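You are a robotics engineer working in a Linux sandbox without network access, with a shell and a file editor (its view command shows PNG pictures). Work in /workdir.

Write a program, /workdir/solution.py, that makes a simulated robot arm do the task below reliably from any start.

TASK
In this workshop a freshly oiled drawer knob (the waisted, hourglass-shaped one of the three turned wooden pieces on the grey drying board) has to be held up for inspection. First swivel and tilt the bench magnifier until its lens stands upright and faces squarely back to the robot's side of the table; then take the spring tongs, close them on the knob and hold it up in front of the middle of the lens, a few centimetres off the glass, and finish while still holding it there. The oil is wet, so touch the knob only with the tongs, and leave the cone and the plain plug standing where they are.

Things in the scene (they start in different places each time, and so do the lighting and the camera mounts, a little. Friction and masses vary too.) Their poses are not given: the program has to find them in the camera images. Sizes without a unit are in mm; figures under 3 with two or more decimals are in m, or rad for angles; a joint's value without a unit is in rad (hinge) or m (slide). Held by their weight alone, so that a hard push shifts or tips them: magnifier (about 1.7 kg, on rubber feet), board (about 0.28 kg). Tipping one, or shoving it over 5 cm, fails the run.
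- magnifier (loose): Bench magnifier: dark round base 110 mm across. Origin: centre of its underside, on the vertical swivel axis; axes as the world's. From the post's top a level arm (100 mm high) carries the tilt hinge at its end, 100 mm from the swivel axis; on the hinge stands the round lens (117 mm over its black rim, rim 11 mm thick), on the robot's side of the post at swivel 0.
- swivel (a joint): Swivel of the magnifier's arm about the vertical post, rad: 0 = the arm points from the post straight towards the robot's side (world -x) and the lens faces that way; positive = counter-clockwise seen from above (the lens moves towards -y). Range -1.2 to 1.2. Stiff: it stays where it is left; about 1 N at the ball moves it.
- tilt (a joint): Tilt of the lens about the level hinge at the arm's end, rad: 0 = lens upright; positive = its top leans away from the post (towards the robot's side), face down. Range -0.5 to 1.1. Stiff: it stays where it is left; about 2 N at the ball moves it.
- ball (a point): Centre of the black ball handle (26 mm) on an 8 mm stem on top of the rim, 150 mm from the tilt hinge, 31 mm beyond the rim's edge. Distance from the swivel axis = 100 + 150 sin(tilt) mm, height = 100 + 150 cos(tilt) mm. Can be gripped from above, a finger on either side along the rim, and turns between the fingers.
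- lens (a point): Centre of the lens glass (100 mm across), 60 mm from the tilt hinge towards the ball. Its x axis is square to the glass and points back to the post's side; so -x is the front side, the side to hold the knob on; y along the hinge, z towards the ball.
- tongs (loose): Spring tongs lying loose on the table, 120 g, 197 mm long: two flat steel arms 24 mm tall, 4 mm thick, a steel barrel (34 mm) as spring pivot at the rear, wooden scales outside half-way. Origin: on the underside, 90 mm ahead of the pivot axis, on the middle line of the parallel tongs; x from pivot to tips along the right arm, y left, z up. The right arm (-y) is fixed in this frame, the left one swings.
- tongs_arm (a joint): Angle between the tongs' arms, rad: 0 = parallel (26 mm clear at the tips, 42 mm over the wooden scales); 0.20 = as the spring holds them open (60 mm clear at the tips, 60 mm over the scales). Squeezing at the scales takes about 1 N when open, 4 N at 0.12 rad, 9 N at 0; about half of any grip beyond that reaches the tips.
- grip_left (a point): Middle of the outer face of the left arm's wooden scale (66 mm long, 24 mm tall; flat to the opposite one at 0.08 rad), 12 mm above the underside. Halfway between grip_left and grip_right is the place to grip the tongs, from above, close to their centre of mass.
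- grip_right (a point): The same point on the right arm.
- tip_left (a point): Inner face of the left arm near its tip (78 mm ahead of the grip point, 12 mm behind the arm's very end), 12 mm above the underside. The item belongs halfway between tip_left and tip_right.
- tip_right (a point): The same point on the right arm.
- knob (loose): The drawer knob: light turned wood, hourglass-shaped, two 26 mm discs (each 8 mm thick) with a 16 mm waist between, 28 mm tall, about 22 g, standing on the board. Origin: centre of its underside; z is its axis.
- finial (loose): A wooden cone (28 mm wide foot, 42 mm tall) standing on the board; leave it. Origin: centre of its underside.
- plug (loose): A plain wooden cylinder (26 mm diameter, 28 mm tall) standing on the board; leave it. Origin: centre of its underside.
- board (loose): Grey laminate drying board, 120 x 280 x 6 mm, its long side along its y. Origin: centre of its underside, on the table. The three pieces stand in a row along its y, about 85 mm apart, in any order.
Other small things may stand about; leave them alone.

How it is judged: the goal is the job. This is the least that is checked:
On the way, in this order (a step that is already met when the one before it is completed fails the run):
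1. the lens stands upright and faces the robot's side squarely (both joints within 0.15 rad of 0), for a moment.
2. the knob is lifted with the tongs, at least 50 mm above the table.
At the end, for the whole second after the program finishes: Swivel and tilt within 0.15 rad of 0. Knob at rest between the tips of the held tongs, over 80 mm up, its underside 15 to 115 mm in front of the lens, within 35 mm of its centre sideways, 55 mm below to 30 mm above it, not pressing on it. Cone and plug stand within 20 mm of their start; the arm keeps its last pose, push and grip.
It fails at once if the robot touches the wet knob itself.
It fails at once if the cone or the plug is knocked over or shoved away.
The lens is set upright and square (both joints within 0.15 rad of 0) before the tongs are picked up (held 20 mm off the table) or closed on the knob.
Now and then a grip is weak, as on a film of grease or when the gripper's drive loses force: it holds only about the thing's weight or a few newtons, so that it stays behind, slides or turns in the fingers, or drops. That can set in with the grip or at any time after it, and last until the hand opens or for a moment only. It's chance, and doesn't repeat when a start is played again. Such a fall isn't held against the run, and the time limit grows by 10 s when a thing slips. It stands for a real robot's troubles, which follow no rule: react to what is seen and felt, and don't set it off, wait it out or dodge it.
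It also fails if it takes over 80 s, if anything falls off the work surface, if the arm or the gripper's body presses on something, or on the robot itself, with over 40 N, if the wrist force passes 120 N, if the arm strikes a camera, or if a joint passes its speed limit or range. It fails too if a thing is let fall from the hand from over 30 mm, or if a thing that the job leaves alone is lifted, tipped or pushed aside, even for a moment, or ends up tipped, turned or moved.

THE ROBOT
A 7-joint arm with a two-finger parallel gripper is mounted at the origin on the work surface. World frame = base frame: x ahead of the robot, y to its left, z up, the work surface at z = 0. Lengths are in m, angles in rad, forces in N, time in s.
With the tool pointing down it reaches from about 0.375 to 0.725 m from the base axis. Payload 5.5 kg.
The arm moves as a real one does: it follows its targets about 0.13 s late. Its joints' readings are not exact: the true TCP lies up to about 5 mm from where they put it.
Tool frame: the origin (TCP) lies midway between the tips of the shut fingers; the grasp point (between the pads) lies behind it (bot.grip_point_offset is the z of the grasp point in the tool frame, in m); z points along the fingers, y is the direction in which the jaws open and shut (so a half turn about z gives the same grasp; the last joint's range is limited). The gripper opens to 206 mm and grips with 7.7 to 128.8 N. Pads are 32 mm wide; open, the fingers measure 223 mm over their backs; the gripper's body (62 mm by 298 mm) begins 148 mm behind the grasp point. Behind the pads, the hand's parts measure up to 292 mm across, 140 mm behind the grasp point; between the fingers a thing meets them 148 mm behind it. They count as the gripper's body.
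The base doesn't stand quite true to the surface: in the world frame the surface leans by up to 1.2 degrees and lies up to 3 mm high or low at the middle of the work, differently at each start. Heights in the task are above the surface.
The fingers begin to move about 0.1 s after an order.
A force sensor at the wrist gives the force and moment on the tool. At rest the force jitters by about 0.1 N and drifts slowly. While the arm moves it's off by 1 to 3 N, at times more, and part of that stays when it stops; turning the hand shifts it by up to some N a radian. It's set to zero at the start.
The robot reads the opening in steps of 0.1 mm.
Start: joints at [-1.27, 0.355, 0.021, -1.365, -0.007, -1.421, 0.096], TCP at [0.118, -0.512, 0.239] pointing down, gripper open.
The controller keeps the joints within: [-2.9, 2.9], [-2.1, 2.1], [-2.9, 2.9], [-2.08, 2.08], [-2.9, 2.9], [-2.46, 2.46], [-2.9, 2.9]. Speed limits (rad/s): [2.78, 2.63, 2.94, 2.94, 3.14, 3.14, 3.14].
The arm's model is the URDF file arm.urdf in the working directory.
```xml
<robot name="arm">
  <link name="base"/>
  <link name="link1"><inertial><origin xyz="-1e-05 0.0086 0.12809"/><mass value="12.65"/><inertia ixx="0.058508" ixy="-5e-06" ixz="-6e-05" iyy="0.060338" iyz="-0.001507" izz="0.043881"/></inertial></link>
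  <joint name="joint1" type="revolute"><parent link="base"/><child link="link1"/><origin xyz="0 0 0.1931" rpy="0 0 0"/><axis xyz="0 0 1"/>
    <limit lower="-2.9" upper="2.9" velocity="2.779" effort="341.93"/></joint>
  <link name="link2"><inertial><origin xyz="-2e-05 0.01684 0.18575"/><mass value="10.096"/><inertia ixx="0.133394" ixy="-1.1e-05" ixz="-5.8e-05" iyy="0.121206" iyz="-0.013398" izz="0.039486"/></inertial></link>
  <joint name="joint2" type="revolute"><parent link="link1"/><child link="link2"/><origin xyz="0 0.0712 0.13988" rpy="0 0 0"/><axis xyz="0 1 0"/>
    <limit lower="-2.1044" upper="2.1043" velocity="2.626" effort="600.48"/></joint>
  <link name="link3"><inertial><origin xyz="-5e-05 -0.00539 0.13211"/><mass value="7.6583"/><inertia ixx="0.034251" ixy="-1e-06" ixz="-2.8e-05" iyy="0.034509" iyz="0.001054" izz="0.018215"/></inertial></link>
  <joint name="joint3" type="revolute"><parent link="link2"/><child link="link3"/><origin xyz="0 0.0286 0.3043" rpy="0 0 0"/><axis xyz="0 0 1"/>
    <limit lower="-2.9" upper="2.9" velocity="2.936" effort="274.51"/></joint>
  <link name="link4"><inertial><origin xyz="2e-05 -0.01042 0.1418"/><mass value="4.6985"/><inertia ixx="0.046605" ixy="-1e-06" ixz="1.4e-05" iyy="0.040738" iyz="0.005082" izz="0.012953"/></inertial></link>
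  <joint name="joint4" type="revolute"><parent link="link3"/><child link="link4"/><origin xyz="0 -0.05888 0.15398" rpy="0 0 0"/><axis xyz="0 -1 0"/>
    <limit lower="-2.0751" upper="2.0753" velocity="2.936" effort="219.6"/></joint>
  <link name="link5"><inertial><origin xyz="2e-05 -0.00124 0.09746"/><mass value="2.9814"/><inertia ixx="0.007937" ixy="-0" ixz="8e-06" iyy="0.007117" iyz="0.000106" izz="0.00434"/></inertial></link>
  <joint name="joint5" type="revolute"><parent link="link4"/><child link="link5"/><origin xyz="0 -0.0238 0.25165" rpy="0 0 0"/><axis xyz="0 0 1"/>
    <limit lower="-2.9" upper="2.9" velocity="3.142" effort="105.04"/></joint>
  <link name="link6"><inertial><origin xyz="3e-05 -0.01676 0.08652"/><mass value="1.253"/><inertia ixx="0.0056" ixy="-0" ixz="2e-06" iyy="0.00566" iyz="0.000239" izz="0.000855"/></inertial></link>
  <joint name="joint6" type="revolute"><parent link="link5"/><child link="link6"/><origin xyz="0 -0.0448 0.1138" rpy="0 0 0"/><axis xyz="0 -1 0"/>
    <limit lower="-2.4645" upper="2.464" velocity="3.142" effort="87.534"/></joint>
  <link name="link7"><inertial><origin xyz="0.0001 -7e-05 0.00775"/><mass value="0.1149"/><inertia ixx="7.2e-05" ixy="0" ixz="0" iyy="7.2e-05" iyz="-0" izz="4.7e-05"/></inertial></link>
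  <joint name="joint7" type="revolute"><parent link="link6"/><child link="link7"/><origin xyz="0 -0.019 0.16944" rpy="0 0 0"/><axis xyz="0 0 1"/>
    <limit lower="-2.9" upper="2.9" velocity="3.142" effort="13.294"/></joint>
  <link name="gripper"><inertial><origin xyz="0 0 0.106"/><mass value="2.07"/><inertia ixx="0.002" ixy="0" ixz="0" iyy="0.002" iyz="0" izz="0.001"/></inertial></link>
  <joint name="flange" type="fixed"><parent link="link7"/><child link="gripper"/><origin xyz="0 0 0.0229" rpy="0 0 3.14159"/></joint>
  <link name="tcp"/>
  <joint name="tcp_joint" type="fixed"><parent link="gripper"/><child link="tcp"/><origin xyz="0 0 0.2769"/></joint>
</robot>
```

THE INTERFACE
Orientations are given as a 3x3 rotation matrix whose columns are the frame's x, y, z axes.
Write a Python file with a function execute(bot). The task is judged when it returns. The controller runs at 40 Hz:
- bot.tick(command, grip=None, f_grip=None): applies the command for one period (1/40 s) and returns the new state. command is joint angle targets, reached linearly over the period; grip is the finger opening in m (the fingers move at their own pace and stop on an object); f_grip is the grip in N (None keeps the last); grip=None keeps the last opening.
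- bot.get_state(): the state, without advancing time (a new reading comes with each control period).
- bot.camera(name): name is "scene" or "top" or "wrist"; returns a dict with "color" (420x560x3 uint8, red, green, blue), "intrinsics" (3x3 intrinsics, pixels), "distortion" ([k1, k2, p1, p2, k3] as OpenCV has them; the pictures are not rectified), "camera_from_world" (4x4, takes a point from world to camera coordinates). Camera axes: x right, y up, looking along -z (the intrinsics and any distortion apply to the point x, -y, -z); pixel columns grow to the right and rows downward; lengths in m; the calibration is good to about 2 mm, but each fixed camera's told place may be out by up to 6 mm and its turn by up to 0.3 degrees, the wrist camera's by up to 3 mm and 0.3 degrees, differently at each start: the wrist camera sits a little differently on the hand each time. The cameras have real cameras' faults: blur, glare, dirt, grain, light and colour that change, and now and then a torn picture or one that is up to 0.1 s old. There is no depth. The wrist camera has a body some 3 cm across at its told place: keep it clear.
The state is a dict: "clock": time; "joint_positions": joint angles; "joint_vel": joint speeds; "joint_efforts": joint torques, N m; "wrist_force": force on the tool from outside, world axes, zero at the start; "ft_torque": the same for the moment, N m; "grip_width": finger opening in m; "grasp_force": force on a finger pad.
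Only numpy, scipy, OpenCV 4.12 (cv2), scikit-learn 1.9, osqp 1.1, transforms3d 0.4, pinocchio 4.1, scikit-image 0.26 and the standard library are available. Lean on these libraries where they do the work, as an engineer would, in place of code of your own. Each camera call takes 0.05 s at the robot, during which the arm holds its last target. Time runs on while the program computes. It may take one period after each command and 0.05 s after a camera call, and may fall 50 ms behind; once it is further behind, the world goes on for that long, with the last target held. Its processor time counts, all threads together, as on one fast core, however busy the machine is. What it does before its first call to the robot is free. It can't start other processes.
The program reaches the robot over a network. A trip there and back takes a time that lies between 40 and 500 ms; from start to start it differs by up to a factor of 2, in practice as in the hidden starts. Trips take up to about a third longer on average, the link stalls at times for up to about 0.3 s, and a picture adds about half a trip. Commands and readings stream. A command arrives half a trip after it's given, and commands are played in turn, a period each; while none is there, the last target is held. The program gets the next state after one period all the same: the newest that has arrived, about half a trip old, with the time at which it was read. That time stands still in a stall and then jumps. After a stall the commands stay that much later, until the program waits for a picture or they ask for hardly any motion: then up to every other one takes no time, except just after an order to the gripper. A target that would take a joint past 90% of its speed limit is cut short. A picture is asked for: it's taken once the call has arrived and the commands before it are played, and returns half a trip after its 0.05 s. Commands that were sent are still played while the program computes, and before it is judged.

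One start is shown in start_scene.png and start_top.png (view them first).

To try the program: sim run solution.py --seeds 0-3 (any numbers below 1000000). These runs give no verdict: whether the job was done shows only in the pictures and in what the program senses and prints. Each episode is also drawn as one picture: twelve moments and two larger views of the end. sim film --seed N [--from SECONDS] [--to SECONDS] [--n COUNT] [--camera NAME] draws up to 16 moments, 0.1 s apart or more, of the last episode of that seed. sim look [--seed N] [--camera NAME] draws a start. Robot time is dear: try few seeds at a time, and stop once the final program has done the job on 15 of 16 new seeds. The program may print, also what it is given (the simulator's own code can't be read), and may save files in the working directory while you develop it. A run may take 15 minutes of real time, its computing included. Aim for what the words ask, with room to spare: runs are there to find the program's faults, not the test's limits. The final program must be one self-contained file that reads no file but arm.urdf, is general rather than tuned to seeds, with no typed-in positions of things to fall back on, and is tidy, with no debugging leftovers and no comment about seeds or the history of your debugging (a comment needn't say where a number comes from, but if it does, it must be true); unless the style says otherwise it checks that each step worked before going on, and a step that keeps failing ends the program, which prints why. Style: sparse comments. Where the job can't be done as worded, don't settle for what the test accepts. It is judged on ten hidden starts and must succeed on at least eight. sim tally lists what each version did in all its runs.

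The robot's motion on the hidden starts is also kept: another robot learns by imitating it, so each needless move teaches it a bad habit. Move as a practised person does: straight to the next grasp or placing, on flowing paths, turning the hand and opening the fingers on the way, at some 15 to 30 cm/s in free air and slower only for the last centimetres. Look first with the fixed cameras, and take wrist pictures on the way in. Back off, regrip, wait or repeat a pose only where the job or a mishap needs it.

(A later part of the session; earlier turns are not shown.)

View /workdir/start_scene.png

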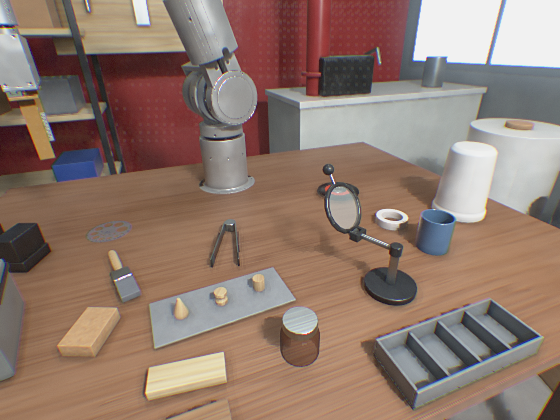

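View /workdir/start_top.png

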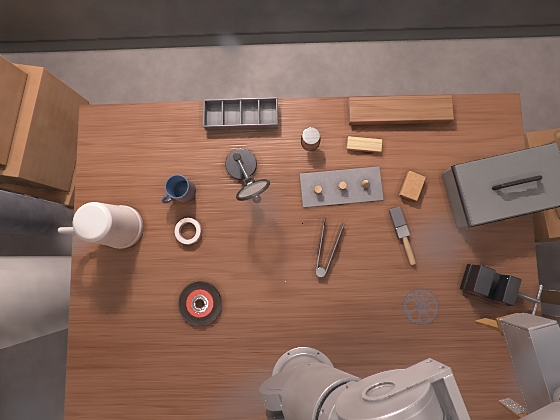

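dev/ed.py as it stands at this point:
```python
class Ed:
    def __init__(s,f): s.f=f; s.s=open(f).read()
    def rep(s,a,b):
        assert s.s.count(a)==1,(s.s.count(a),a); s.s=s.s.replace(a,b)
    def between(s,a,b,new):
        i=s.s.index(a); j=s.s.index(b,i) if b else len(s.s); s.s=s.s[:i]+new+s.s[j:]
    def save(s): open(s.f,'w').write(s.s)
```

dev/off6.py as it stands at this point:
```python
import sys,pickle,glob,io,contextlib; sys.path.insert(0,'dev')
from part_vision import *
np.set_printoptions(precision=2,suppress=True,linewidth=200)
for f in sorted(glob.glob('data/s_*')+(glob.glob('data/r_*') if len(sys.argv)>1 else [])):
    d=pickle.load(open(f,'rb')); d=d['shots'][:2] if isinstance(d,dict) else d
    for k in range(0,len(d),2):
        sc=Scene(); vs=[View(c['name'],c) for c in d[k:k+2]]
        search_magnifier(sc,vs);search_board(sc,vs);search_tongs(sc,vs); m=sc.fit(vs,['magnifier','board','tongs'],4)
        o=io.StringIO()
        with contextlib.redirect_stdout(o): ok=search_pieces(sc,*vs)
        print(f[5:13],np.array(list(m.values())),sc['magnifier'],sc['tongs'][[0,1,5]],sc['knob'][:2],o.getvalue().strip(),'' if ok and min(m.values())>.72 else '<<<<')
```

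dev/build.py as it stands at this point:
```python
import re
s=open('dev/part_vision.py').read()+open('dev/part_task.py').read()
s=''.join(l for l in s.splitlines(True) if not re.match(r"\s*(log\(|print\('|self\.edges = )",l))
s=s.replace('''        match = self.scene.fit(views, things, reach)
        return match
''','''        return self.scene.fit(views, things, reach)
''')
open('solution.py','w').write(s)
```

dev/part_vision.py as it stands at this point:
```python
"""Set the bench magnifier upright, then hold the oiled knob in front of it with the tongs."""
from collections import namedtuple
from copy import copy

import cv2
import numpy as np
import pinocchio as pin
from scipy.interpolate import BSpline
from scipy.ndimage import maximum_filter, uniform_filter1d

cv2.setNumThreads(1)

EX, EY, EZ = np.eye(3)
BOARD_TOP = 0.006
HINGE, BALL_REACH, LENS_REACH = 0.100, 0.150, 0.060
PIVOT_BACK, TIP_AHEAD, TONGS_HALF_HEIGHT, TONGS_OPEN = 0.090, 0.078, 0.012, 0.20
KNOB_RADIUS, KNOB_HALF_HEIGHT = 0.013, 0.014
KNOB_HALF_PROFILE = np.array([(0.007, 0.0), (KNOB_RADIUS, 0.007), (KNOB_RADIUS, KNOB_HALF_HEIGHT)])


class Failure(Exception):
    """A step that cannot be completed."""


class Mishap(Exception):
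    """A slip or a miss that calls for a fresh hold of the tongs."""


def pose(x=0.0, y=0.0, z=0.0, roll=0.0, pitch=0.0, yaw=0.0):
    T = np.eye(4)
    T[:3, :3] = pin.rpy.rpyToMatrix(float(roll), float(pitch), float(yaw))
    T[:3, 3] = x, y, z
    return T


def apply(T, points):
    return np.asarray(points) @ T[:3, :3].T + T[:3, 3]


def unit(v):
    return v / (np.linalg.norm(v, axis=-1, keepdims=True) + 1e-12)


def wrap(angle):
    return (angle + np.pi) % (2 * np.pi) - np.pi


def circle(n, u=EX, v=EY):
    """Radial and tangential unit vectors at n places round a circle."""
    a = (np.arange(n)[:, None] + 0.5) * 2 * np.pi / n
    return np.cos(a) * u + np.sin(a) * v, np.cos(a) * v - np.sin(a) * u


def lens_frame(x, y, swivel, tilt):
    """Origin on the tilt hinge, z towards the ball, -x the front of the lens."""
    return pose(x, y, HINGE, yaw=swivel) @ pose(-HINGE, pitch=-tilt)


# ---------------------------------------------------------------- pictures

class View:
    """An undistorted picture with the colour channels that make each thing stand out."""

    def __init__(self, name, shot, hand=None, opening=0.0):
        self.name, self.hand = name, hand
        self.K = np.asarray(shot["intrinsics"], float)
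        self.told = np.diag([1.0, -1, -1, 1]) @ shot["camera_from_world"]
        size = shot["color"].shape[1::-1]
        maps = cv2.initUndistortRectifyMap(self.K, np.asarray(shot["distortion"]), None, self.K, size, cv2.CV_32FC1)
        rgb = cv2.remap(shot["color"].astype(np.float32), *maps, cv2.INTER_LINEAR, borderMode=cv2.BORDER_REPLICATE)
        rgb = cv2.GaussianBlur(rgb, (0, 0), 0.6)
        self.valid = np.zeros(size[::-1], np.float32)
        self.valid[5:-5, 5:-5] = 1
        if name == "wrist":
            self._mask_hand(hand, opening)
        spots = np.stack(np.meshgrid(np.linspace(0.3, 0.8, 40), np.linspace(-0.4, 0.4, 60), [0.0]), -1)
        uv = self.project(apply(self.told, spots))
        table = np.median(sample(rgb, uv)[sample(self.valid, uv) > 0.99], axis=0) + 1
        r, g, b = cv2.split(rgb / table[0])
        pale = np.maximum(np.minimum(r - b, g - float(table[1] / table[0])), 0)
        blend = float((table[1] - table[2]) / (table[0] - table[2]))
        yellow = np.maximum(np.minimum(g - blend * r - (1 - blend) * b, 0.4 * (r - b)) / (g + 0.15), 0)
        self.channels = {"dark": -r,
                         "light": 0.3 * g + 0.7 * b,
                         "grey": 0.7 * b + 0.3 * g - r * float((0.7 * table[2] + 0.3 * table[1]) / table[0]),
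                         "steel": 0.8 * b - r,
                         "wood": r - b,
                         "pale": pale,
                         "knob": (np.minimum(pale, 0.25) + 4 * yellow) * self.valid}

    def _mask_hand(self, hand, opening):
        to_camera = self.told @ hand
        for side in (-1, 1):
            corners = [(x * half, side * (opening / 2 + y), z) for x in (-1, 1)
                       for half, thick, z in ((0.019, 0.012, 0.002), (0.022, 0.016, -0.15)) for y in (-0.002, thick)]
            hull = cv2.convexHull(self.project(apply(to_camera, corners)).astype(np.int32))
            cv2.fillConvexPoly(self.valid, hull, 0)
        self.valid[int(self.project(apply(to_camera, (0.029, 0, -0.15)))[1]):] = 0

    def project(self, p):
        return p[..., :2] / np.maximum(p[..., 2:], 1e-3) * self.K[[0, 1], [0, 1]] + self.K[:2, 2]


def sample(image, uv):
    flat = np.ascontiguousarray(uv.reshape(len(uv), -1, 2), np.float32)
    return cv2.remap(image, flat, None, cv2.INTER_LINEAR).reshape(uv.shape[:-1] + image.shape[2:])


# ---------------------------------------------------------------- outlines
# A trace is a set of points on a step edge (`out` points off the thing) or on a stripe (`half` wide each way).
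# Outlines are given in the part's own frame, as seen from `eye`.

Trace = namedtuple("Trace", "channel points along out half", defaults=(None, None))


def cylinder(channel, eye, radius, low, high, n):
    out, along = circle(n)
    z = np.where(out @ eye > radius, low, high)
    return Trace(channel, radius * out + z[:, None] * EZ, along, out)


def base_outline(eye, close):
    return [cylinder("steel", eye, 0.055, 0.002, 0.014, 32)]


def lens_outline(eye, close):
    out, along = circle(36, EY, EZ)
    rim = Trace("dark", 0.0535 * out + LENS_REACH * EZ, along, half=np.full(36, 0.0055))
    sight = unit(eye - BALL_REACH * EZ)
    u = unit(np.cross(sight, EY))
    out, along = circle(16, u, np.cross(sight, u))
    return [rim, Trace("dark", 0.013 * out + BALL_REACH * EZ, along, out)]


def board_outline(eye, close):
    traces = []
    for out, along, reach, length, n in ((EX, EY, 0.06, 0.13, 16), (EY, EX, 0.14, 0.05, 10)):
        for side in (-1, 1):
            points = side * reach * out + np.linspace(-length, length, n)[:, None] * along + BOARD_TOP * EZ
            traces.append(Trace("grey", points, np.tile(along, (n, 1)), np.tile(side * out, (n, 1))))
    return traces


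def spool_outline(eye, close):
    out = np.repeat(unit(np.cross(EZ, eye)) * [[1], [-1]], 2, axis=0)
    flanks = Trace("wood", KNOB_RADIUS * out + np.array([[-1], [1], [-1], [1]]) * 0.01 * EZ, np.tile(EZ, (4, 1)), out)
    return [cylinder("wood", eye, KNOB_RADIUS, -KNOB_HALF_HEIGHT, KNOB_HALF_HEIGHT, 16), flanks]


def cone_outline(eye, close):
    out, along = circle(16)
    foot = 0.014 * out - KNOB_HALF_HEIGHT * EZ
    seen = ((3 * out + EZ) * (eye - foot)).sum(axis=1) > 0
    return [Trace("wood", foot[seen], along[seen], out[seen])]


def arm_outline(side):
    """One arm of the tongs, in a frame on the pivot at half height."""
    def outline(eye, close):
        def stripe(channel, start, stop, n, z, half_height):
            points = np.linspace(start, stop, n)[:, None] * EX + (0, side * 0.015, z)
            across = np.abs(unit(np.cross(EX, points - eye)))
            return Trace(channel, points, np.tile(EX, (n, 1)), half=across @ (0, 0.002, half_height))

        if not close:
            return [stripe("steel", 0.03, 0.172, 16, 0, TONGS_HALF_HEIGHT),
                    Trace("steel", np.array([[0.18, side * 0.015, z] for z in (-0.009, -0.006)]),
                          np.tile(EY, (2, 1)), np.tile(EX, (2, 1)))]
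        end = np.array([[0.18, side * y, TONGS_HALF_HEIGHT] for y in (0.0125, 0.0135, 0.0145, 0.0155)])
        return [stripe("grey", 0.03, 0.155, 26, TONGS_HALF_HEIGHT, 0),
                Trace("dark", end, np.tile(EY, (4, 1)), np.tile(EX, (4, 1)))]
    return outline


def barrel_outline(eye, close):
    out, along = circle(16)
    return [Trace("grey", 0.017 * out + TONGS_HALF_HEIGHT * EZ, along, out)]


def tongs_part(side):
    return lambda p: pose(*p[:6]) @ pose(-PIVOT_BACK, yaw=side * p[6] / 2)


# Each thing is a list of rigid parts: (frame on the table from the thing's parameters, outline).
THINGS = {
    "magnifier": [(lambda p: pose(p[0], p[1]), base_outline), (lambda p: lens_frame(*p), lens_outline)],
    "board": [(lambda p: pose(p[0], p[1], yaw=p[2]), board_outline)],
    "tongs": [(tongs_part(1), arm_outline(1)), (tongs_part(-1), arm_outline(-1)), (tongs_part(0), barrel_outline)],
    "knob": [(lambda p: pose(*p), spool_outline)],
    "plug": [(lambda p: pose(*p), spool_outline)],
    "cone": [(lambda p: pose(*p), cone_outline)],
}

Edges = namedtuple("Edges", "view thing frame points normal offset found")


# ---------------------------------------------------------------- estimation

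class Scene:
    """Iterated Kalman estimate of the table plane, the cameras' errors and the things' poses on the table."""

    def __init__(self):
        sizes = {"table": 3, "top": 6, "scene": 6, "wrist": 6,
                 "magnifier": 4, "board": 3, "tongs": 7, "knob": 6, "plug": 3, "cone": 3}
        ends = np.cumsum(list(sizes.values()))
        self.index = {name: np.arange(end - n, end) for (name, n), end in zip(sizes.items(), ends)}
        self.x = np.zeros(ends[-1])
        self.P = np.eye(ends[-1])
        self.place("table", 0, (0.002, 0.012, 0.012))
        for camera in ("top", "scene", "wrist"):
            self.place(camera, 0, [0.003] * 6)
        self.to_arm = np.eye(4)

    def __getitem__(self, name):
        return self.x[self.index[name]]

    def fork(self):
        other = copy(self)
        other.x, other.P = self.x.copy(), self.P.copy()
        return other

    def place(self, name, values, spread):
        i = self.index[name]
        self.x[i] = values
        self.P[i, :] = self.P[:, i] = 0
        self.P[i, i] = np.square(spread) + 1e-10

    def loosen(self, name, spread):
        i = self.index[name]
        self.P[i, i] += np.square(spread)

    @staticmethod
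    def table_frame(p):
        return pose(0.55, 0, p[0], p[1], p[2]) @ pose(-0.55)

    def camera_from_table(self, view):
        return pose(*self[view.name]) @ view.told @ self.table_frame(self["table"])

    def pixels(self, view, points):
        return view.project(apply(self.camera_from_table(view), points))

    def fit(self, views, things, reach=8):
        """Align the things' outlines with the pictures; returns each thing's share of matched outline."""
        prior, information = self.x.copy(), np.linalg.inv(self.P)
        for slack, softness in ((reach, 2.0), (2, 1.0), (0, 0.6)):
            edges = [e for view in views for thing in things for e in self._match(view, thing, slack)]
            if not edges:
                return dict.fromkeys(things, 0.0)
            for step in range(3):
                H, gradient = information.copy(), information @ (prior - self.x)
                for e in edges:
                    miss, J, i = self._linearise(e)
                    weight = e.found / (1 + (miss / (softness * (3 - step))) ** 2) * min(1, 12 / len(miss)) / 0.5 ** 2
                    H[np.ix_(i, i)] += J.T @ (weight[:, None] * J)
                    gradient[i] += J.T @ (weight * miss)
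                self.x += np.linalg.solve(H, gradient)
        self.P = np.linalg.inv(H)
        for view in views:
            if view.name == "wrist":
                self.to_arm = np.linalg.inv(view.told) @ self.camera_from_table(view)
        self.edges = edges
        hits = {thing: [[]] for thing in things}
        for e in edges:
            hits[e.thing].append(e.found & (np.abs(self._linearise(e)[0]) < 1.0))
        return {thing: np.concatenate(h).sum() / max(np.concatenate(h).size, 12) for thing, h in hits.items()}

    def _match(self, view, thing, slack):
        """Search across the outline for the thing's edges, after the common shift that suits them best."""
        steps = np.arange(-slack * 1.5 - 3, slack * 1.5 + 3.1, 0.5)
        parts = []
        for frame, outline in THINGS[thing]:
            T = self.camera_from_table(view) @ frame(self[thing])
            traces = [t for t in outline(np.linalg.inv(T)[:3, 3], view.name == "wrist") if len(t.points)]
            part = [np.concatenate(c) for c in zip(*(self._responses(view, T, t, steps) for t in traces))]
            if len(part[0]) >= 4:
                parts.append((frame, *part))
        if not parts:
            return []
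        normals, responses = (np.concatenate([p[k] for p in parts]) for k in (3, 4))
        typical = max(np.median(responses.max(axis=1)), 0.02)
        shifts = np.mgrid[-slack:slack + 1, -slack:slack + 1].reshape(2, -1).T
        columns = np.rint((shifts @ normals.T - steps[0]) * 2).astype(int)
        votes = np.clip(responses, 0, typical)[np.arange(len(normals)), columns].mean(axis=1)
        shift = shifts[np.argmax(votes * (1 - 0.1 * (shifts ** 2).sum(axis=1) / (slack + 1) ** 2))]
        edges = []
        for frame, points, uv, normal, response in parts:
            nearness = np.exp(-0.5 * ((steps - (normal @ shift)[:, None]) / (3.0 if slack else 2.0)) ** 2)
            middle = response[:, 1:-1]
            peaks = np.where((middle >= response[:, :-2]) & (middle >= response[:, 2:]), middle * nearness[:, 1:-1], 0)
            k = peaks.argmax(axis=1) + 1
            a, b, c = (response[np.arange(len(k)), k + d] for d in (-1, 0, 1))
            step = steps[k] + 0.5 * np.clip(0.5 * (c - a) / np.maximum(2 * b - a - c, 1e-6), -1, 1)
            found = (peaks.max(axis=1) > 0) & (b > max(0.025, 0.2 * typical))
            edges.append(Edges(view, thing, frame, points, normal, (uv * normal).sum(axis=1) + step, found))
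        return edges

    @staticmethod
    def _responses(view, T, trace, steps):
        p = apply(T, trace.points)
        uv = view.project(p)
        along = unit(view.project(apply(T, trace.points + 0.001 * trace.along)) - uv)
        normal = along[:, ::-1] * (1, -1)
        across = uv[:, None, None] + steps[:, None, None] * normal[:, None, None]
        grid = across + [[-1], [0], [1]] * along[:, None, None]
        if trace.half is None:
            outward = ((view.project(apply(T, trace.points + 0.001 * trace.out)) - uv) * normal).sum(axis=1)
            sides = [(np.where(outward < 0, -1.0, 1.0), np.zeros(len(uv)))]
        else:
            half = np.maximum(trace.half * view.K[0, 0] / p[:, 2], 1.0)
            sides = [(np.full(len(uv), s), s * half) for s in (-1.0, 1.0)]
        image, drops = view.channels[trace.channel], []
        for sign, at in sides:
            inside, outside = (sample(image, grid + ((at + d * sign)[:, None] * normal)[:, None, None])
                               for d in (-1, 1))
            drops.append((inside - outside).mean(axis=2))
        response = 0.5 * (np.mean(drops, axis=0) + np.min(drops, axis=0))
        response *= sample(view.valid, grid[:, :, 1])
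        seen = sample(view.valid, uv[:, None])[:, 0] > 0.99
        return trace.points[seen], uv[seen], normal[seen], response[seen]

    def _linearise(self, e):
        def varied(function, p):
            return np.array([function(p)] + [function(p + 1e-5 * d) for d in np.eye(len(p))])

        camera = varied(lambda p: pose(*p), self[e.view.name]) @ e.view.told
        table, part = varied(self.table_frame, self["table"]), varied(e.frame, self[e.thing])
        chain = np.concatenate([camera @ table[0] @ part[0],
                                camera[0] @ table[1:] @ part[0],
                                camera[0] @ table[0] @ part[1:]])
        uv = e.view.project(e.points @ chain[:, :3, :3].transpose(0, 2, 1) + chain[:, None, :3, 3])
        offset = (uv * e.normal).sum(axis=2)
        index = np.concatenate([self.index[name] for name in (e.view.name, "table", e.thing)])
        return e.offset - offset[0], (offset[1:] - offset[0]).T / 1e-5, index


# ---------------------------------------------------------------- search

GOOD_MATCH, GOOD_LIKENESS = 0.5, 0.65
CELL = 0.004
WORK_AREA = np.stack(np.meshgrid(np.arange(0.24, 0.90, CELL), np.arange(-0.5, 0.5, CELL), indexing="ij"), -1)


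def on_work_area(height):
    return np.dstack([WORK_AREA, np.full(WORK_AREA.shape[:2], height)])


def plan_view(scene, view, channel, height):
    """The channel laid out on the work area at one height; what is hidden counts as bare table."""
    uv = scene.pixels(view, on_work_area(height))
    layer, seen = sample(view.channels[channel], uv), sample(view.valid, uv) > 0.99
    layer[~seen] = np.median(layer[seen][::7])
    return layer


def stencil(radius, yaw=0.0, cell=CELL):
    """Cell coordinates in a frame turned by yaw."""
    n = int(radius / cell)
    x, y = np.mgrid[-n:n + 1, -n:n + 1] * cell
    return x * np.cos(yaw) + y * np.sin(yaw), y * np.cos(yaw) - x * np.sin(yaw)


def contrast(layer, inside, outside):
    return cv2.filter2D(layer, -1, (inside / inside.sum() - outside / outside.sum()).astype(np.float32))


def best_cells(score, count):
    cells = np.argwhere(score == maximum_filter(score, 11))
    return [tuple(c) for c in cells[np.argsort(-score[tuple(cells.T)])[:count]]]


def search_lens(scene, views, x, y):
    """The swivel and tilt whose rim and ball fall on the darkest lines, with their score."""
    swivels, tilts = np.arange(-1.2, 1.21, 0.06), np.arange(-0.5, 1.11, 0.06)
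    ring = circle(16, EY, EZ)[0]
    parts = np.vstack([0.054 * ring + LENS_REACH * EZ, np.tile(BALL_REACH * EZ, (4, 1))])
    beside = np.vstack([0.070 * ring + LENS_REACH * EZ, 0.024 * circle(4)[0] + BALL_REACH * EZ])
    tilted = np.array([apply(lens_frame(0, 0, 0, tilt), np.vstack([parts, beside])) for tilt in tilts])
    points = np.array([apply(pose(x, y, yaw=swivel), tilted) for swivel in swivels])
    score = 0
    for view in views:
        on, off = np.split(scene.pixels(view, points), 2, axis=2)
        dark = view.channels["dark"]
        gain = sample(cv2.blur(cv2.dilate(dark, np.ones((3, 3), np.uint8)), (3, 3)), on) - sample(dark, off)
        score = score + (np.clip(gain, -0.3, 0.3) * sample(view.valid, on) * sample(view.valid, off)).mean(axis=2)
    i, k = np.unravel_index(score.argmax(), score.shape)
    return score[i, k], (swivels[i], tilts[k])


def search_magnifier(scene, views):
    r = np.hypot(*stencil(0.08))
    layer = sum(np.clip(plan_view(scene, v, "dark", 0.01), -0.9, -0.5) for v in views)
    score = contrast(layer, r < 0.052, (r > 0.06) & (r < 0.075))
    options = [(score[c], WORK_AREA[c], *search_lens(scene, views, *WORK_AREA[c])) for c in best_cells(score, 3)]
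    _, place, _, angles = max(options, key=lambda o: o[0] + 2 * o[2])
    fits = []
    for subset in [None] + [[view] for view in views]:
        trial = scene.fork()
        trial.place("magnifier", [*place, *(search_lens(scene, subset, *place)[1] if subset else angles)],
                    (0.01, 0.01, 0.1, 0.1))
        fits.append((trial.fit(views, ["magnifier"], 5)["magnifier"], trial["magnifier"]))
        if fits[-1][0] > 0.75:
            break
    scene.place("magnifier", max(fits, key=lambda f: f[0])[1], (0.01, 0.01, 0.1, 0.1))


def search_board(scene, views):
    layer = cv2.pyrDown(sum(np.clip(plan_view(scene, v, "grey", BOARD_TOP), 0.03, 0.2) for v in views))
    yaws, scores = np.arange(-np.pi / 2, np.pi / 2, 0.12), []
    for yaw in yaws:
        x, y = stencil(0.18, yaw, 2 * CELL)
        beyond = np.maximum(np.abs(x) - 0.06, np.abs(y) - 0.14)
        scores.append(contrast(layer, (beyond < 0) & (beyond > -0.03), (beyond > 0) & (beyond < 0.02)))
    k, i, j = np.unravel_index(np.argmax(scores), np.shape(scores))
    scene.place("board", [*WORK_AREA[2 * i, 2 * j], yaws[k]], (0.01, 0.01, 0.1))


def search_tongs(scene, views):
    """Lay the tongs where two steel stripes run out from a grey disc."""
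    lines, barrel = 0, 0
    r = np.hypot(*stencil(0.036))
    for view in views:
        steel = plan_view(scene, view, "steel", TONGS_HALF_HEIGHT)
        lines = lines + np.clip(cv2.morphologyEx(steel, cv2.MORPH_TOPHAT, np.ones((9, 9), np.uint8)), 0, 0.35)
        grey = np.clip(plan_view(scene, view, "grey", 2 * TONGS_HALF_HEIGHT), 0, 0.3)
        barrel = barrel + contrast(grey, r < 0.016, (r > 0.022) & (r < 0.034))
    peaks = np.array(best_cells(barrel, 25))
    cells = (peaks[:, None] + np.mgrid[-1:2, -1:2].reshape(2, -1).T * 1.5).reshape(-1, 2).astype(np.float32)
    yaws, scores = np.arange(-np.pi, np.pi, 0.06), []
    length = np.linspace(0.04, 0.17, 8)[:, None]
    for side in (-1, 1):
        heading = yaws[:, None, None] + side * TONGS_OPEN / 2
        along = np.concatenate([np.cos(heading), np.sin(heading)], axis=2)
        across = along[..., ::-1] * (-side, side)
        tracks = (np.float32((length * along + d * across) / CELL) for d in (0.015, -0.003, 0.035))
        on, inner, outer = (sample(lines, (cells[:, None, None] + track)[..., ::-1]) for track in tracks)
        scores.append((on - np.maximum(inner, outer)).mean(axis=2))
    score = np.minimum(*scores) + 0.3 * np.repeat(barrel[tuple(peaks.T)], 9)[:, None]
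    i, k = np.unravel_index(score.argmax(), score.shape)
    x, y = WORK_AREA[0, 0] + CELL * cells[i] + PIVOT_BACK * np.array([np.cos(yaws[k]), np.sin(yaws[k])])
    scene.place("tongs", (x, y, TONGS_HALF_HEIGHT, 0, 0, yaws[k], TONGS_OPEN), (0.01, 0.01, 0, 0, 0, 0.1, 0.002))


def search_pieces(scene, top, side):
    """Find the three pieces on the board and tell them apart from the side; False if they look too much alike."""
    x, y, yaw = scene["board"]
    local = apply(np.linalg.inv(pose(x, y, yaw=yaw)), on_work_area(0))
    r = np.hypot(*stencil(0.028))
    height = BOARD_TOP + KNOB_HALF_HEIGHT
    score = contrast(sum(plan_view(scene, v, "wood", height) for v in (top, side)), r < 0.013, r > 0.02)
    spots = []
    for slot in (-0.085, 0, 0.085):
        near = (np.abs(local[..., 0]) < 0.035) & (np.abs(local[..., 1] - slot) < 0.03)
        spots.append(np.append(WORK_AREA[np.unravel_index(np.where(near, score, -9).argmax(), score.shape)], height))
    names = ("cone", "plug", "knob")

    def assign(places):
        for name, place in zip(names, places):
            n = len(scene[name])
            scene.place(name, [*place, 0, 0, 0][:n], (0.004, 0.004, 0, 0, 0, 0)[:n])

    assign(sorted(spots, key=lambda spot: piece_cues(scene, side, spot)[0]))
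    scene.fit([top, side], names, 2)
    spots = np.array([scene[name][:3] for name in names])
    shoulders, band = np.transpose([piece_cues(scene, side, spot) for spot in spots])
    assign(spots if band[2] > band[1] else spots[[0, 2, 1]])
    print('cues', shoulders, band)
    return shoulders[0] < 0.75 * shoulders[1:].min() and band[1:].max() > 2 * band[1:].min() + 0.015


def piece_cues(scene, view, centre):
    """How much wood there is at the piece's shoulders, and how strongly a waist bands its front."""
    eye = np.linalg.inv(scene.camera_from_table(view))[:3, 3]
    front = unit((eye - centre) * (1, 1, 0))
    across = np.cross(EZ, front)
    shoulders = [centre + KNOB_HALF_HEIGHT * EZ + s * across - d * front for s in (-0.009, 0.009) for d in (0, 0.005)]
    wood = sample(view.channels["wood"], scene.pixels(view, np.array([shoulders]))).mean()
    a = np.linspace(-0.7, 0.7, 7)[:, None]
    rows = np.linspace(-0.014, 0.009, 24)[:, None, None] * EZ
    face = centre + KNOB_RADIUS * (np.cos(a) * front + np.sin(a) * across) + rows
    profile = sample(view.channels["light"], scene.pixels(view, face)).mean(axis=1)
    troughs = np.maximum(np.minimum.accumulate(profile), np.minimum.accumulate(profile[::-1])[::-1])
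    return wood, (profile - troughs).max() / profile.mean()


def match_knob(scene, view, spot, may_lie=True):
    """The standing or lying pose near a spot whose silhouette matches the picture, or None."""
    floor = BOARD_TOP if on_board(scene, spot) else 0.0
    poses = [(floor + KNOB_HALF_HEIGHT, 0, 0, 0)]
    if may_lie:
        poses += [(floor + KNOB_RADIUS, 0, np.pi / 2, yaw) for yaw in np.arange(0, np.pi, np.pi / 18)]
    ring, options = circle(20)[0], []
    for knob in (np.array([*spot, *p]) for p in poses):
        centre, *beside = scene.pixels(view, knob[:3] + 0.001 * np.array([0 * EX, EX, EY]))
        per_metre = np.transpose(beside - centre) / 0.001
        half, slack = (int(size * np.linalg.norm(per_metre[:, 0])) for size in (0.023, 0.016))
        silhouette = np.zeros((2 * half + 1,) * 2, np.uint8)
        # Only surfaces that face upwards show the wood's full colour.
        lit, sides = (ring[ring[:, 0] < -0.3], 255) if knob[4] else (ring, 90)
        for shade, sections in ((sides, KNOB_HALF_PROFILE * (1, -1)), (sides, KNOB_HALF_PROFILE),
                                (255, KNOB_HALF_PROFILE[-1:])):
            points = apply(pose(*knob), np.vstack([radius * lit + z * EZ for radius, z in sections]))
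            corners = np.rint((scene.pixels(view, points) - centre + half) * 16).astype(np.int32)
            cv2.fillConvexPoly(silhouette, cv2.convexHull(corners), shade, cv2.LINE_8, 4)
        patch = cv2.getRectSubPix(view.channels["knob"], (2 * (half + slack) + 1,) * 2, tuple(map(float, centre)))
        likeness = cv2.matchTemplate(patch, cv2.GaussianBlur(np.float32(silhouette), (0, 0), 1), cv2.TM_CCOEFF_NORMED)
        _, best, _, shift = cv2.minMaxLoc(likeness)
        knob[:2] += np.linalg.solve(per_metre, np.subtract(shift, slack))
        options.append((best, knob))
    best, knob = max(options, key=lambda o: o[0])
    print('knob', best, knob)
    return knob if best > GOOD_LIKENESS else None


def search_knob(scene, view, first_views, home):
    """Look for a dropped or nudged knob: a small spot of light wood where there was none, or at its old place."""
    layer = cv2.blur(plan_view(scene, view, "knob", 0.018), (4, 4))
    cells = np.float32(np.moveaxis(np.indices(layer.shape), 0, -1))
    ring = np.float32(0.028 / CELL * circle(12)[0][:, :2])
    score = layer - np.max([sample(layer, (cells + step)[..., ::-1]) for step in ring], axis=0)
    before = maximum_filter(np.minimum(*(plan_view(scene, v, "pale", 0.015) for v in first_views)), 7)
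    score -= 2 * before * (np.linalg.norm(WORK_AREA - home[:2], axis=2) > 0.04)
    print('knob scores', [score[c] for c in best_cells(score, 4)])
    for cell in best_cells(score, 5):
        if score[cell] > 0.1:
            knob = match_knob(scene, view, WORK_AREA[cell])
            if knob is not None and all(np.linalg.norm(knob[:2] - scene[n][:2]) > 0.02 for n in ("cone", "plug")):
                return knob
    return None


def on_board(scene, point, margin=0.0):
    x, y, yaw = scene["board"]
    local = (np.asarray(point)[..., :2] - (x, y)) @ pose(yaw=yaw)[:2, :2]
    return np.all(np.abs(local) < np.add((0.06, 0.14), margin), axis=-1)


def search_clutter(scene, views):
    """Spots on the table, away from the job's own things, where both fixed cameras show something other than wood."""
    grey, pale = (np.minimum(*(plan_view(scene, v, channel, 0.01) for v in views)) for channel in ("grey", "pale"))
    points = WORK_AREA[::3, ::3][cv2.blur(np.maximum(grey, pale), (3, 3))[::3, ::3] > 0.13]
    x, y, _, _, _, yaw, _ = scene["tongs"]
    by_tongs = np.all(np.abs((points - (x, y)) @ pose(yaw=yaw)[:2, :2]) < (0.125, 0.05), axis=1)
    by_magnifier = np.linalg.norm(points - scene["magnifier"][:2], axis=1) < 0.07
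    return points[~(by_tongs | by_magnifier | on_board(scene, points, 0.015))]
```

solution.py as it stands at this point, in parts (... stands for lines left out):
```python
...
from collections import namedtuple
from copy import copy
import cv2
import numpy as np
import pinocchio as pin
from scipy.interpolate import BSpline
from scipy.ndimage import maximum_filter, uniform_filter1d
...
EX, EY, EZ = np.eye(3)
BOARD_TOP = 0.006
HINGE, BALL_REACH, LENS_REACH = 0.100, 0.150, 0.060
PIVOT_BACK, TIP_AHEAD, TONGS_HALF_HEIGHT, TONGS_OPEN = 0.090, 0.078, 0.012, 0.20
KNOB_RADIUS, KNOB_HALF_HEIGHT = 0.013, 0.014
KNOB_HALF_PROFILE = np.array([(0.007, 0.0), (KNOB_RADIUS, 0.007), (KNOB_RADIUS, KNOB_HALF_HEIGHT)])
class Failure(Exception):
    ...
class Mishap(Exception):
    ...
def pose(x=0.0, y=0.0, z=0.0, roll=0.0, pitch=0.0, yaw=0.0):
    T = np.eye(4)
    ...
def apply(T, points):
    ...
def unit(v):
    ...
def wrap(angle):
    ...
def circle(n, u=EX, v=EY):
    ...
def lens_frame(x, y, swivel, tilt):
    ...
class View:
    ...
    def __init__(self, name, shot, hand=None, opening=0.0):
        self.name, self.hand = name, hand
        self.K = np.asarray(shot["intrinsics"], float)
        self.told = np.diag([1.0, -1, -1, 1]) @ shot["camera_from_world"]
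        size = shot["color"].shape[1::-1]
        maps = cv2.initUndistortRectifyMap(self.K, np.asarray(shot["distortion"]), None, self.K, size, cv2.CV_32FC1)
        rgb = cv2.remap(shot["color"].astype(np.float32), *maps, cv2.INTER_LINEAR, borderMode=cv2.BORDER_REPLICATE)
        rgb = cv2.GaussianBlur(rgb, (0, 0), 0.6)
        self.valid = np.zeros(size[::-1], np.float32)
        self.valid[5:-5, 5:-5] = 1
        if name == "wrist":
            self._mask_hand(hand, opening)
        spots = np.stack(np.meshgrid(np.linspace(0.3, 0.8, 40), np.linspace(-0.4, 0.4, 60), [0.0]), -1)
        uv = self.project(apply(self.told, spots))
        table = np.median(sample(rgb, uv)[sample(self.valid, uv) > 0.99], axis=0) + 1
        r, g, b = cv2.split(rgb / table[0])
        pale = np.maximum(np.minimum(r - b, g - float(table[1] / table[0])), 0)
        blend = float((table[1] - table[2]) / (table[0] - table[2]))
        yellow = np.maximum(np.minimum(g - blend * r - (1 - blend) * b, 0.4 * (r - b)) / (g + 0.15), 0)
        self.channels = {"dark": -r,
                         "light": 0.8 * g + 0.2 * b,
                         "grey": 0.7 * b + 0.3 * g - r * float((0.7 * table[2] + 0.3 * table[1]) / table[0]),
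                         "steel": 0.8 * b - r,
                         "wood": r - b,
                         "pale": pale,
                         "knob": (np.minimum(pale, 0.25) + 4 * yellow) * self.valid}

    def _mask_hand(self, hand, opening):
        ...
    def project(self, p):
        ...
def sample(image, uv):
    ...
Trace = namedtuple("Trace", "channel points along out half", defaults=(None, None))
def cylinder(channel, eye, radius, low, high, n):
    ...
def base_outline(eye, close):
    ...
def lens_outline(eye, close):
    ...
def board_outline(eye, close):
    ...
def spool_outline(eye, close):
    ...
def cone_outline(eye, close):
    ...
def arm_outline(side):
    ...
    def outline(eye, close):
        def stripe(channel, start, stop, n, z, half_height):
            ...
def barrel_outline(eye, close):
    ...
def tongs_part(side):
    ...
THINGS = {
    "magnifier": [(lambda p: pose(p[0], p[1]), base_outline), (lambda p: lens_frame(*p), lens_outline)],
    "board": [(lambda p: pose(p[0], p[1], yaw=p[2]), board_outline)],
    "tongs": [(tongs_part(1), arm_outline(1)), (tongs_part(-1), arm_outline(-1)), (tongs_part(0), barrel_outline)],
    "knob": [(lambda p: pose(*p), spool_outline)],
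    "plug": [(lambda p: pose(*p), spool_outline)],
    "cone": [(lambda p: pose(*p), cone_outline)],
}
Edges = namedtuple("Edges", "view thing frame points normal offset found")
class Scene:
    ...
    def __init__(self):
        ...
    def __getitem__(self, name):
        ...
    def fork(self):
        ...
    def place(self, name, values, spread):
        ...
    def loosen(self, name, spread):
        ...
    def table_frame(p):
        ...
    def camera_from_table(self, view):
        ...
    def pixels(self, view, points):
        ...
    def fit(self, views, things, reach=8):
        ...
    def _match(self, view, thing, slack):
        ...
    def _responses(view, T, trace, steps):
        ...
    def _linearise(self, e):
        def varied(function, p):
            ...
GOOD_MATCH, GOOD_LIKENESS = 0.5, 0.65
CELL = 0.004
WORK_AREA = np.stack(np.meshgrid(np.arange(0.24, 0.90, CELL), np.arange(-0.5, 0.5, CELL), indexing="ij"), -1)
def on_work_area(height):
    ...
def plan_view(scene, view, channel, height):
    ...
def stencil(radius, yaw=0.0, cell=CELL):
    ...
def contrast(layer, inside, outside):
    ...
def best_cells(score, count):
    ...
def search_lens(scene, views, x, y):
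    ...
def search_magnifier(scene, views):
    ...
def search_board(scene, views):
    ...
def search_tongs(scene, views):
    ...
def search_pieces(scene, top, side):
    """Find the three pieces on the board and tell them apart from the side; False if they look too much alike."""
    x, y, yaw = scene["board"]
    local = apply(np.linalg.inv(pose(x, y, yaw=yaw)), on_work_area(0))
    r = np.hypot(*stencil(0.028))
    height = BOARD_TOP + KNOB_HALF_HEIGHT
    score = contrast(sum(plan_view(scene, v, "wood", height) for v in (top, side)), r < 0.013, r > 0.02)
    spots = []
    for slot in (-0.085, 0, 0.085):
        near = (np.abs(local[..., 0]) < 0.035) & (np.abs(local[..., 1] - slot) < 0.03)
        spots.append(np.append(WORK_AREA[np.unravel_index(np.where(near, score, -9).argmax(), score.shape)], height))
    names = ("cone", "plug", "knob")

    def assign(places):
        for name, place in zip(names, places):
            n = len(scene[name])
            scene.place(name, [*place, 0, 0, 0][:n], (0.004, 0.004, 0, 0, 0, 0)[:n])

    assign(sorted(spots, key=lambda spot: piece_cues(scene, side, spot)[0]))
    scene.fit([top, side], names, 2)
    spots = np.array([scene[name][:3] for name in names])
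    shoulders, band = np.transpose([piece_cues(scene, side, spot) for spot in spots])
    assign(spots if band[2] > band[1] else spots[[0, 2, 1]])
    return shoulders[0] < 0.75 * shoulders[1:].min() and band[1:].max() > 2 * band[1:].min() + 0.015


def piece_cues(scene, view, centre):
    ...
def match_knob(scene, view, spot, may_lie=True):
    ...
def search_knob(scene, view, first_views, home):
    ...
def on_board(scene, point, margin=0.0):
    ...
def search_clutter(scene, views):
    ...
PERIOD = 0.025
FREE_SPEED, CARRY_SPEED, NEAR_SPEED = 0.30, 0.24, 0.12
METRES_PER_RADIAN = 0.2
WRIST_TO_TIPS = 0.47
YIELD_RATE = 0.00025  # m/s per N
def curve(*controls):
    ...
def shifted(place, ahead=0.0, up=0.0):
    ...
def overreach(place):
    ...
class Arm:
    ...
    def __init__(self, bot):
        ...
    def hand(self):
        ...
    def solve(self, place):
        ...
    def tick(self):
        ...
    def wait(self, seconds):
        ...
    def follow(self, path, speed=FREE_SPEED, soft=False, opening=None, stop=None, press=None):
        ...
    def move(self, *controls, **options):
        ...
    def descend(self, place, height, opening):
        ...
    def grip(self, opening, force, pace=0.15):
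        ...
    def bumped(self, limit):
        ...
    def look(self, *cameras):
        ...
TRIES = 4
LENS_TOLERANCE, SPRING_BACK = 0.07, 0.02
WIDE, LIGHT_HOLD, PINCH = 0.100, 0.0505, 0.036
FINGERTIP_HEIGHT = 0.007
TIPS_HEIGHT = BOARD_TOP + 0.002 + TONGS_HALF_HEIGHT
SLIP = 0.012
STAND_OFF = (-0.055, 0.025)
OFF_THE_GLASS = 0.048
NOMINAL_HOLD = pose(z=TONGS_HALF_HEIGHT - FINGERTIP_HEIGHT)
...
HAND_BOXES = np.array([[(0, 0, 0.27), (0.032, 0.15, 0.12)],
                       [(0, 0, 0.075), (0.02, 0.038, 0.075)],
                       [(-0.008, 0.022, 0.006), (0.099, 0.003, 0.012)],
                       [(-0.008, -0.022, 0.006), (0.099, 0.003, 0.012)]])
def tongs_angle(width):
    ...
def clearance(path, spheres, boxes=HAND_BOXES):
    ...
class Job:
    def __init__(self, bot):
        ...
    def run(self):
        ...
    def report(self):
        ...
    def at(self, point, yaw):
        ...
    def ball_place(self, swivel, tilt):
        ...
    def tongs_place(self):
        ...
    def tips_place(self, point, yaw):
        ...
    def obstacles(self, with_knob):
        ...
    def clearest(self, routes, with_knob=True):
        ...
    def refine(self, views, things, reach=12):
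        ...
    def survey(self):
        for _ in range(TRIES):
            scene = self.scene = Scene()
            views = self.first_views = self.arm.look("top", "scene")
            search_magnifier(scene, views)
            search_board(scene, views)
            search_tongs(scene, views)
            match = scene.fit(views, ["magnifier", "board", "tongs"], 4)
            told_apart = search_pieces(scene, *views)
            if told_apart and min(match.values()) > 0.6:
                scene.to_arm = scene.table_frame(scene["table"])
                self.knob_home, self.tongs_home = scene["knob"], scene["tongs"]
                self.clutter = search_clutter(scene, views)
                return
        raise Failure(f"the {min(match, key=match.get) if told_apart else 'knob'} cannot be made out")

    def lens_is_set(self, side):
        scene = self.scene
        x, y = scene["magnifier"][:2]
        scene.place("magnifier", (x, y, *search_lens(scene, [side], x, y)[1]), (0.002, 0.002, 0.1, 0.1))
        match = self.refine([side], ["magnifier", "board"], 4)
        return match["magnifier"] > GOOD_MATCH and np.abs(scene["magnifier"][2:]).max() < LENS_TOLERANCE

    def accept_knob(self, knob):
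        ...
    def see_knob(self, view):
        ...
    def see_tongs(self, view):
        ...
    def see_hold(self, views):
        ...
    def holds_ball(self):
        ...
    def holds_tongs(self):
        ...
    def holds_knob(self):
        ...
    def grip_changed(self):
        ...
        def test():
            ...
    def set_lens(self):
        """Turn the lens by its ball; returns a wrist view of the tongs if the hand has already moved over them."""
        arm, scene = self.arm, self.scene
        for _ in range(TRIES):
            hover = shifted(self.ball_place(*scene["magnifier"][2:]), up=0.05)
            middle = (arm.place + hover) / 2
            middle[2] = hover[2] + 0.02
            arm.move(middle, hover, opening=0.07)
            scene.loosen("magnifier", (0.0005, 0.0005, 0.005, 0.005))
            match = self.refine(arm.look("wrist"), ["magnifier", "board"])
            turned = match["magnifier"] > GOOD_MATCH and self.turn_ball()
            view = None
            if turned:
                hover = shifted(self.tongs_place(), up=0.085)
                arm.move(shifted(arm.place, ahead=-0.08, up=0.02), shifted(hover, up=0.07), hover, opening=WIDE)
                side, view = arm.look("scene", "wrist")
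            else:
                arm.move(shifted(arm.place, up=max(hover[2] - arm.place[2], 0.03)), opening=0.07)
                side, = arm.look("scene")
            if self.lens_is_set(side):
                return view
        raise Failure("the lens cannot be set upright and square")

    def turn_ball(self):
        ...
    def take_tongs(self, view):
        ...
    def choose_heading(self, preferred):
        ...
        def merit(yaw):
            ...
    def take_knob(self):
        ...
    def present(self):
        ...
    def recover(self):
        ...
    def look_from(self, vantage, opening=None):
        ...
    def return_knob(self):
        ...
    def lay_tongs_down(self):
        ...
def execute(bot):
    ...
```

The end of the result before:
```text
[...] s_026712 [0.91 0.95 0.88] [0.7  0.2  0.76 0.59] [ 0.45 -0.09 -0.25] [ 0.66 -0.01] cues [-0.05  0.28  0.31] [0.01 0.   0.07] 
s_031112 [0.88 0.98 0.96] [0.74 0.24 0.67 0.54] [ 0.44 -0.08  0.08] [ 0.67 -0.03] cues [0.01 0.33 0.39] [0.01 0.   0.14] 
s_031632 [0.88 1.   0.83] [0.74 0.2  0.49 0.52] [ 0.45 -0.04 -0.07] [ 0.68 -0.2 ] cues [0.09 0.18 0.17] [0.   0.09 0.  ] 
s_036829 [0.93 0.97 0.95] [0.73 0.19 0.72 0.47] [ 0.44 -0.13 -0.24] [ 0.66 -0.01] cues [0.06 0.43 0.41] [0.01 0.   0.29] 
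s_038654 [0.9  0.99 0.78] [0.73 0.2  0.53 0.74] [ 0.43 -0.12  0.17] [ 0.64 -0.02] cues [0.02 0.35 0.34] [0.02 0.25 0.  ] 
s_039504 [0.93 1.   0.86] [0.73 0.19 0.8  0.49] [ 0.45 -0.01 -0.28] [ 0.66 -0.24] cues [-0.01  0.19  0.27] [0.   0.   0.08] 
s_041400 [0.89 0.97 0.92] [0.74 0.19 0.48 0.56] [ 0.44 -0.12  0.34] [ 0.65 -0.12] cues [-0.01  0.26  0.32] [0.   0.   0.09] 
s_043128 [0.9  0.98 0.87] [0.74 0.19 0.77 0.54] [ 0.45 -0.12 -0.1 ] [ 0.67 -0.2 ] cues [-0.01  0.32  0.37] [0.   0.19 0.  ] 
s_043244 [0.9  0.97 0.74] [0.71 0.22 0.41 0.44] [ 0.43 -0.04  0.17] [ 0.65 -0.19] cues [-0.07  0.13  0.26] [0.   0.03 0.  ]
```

```bash
cd /workdir; python3 - <<'E'
import sys; sys.path.insert(0,'dev')
from ed import Ed
e=Ed('dev/part_vision.py')
e.rep('0.3 * g + 0.7 * b,','0.8 * g + 0.2 * b,')
e.rep('shoulders[0] < 0.6 * shoulders[1:].min() and band[1:].max() > 2 * band[1:].min() + 0.02','shoulders[0] < 0.75 * shoulders[1:].min() and band[1:].max() > 2 * band[1:].min() + 0.015')
e.save()
e=Ed('dev/part_task.py')
e.rep('match["magnifier"] > 0.35','match["magnifier"] > GOOD_MATCH')
e.rep('min(match.values()) > GOOD_MATCH:','min(match.values()) > 0.6:')
e.save()
E
python3 dev/off6.py all | grep -c '<<<'; python3 - <<'E'
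import sys,pickle,glob; sys.path.insert(0,'dev')
from part_vision import *
np.set_printoptions(precision=2,suppress=True)
V=lambda c:View(c['name'],c,*c['args'])
for f in sorted(glob.glob('data/r_*')):
    S=pickle.load(open(f,'rb'))['shots']; sc=Scene(); vs=[V(c) for c in S[:2]]
    search_magnifier(sc,vs);search_board(sc,vs);sc.fit(vs,['magnifier','board'],4)
    v=V([c for c in S[2:] if c['name']=='scene'][0]); x,y=sc['magnifier'][:2]
    a=search_lens(sc,[v],x,y)[1]; sc.place('magnifier',(x,y,*a),(.002,.002,.1,.1))
    print(np.array(a),'%.2f'%sc.fit([v],['magnifier','board'],4)['magnifier'],sc['magnifier'][2:])
E
python3 dev/build.py; awk 'length>120' solution.py; grep -n "print\|log(" solution.py; sim run solution.py --seeds 300-307 | grep -v -e drawn -e printed
```

```text
0
[ 0.   -0.08] 0.98 [0.03 0.01]
[ 0.06 -0.08] 0.92 [0.   0.04]
[ 0.12 -0.08] 0.98 [0.04 0.02]
[ 0.06 -0.02] 0.98 [0.02 0.03]
[ 0.06 -0.02] 0.94 [-0.    0.01]
[0.   0.04] 0.90 [-0.01  0.03]
[ 0.06 -0.08] 0.94 [0.02 0.03]
[ 0.06 -0.02] 0.94 [0.03 0.03]
[ 0.06 -0.08] 0.98 [0.03 0.02]
[ 0.06 -0.02] 0.96 [0.02 0.03]
[ 0.06 -0.02] 0.95 [0.01 0.03]
[ 0.   -0.08] 0.95 [-0.02  0.02]
[0.36 0.52] 0.92 [0.35 0.53]
[ 0.06 -0.08] 0.98 [0.04 0.04]
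[ 0.06 -0.08] 0.99 [0.02 0.02]
[ 0.12 -0.08] 0.96 [ 0.05 -0.  ]
[ 0.   -0.08] 0.96 [0.02 0.02]
727:                print("Mishap:", mishap)
738:        print(f"Done: swivel {swivel:+.2f}, tilt {tilt:+.2f}; knob held {-x:.0f} mm in front of the lens, "
1056:        print("Stopped:", reason)
seed 300: ran (20.3 s, 0.58 s of it while the program computed)
  peaks (forces smoothed over 0.04 s; joint_speed as a share of its limit): {'wrist_N': 13.0, 'joint_speed': 0.33}
    Done: swivel +0.04, tilt -0.01; knob held 49 mm in front of the lens, +1 mm to the side, +2 mm above its centre
seed 301: ran (19.99 s, 0.58 s of it while the program computed)
  peaks (forces smoothed over 0.04 s; joint_speed as a share of its limit): {'wrist_N': 12.29, 'joint_speed': 0.35}
    Done: swivel +0.05, tilt +0.01; knob held 50 mm in front of the lens, -0 mm to the side, -2 mm above its centre
seed 302: ran (28.85 s, 0.41 s of it while the program computed)
  peaks (forces smoothed over 0.04 s; joint_speed as a share of its limit): {'wrist_N': 12.23, 'joint_speed': 0.39}
    Done: swivel -0.03, tilt -0.01; knob held 49 mm in front of the lens, +0 mm to the side, -0 mm above its centre
seed 303: ran (21.38 s, 0.73 s of it while the program computed)
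  peaks (forces smoothed over 0.04 s; joint_speed as a share of its limit): {'wrist_N': 10.5, 'joint_speed': 0.31}
    Done: swivel +0.01, tilt +0.00; knob held 48 mm in front of the lens, -0 mm to the side, +1 mm above its centre
seed 304: ran (19.92 s, 0.36 s of it while the program computed)
  peaks (forces smoothed over 0.04 s; joint_speed as a share of its limit): {'wrist_N': 16.21, 'joint_speed': 0.38}
    Done: swivel -0.05, tilt +0.02; knob held 50 mm in front of the lens, +1 mm to the side, +2 mm above its centre
seed 305: ran (19.87 s, 0.33 s of it while the program computed)
  peaks (forces smoothed over 0.04 s; joint_speed as a share of its limit): {'wrist_N': 15.56, 'joint_speed': 0.39}
    Done: swivel +0.01, tilt +0.00; knob held 49 mm in front of the lens, -0 mm to the side, +1 mm above its centre
seed 306: ran (19.82 s, 0.36 s of it while the program computed)
  peaks (forces smoothed over 0.04 s; joint_speed as a share of its limit): {'wrist_N': 11.3, 'joint_speed': 0.32}
    Done: swivel +0.06, tilt +0.01; knob held 48 mm in front of the lens, -0 mm to the side, +2 mm above its centre
seed 307: ran (20.12 s, 0.29 s of it while the program computed)
  peaks (forces smoothed over 0.04 s; joint_speed as a share of its limit): {'wrist_N': 17.38, 'joint_speed': 0.38}
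    Done: swivel +0.03, tilt -0.01; knob held 51 mm in front of the lens, -1 mm to the side, +2 mm above its centre
8 run
```

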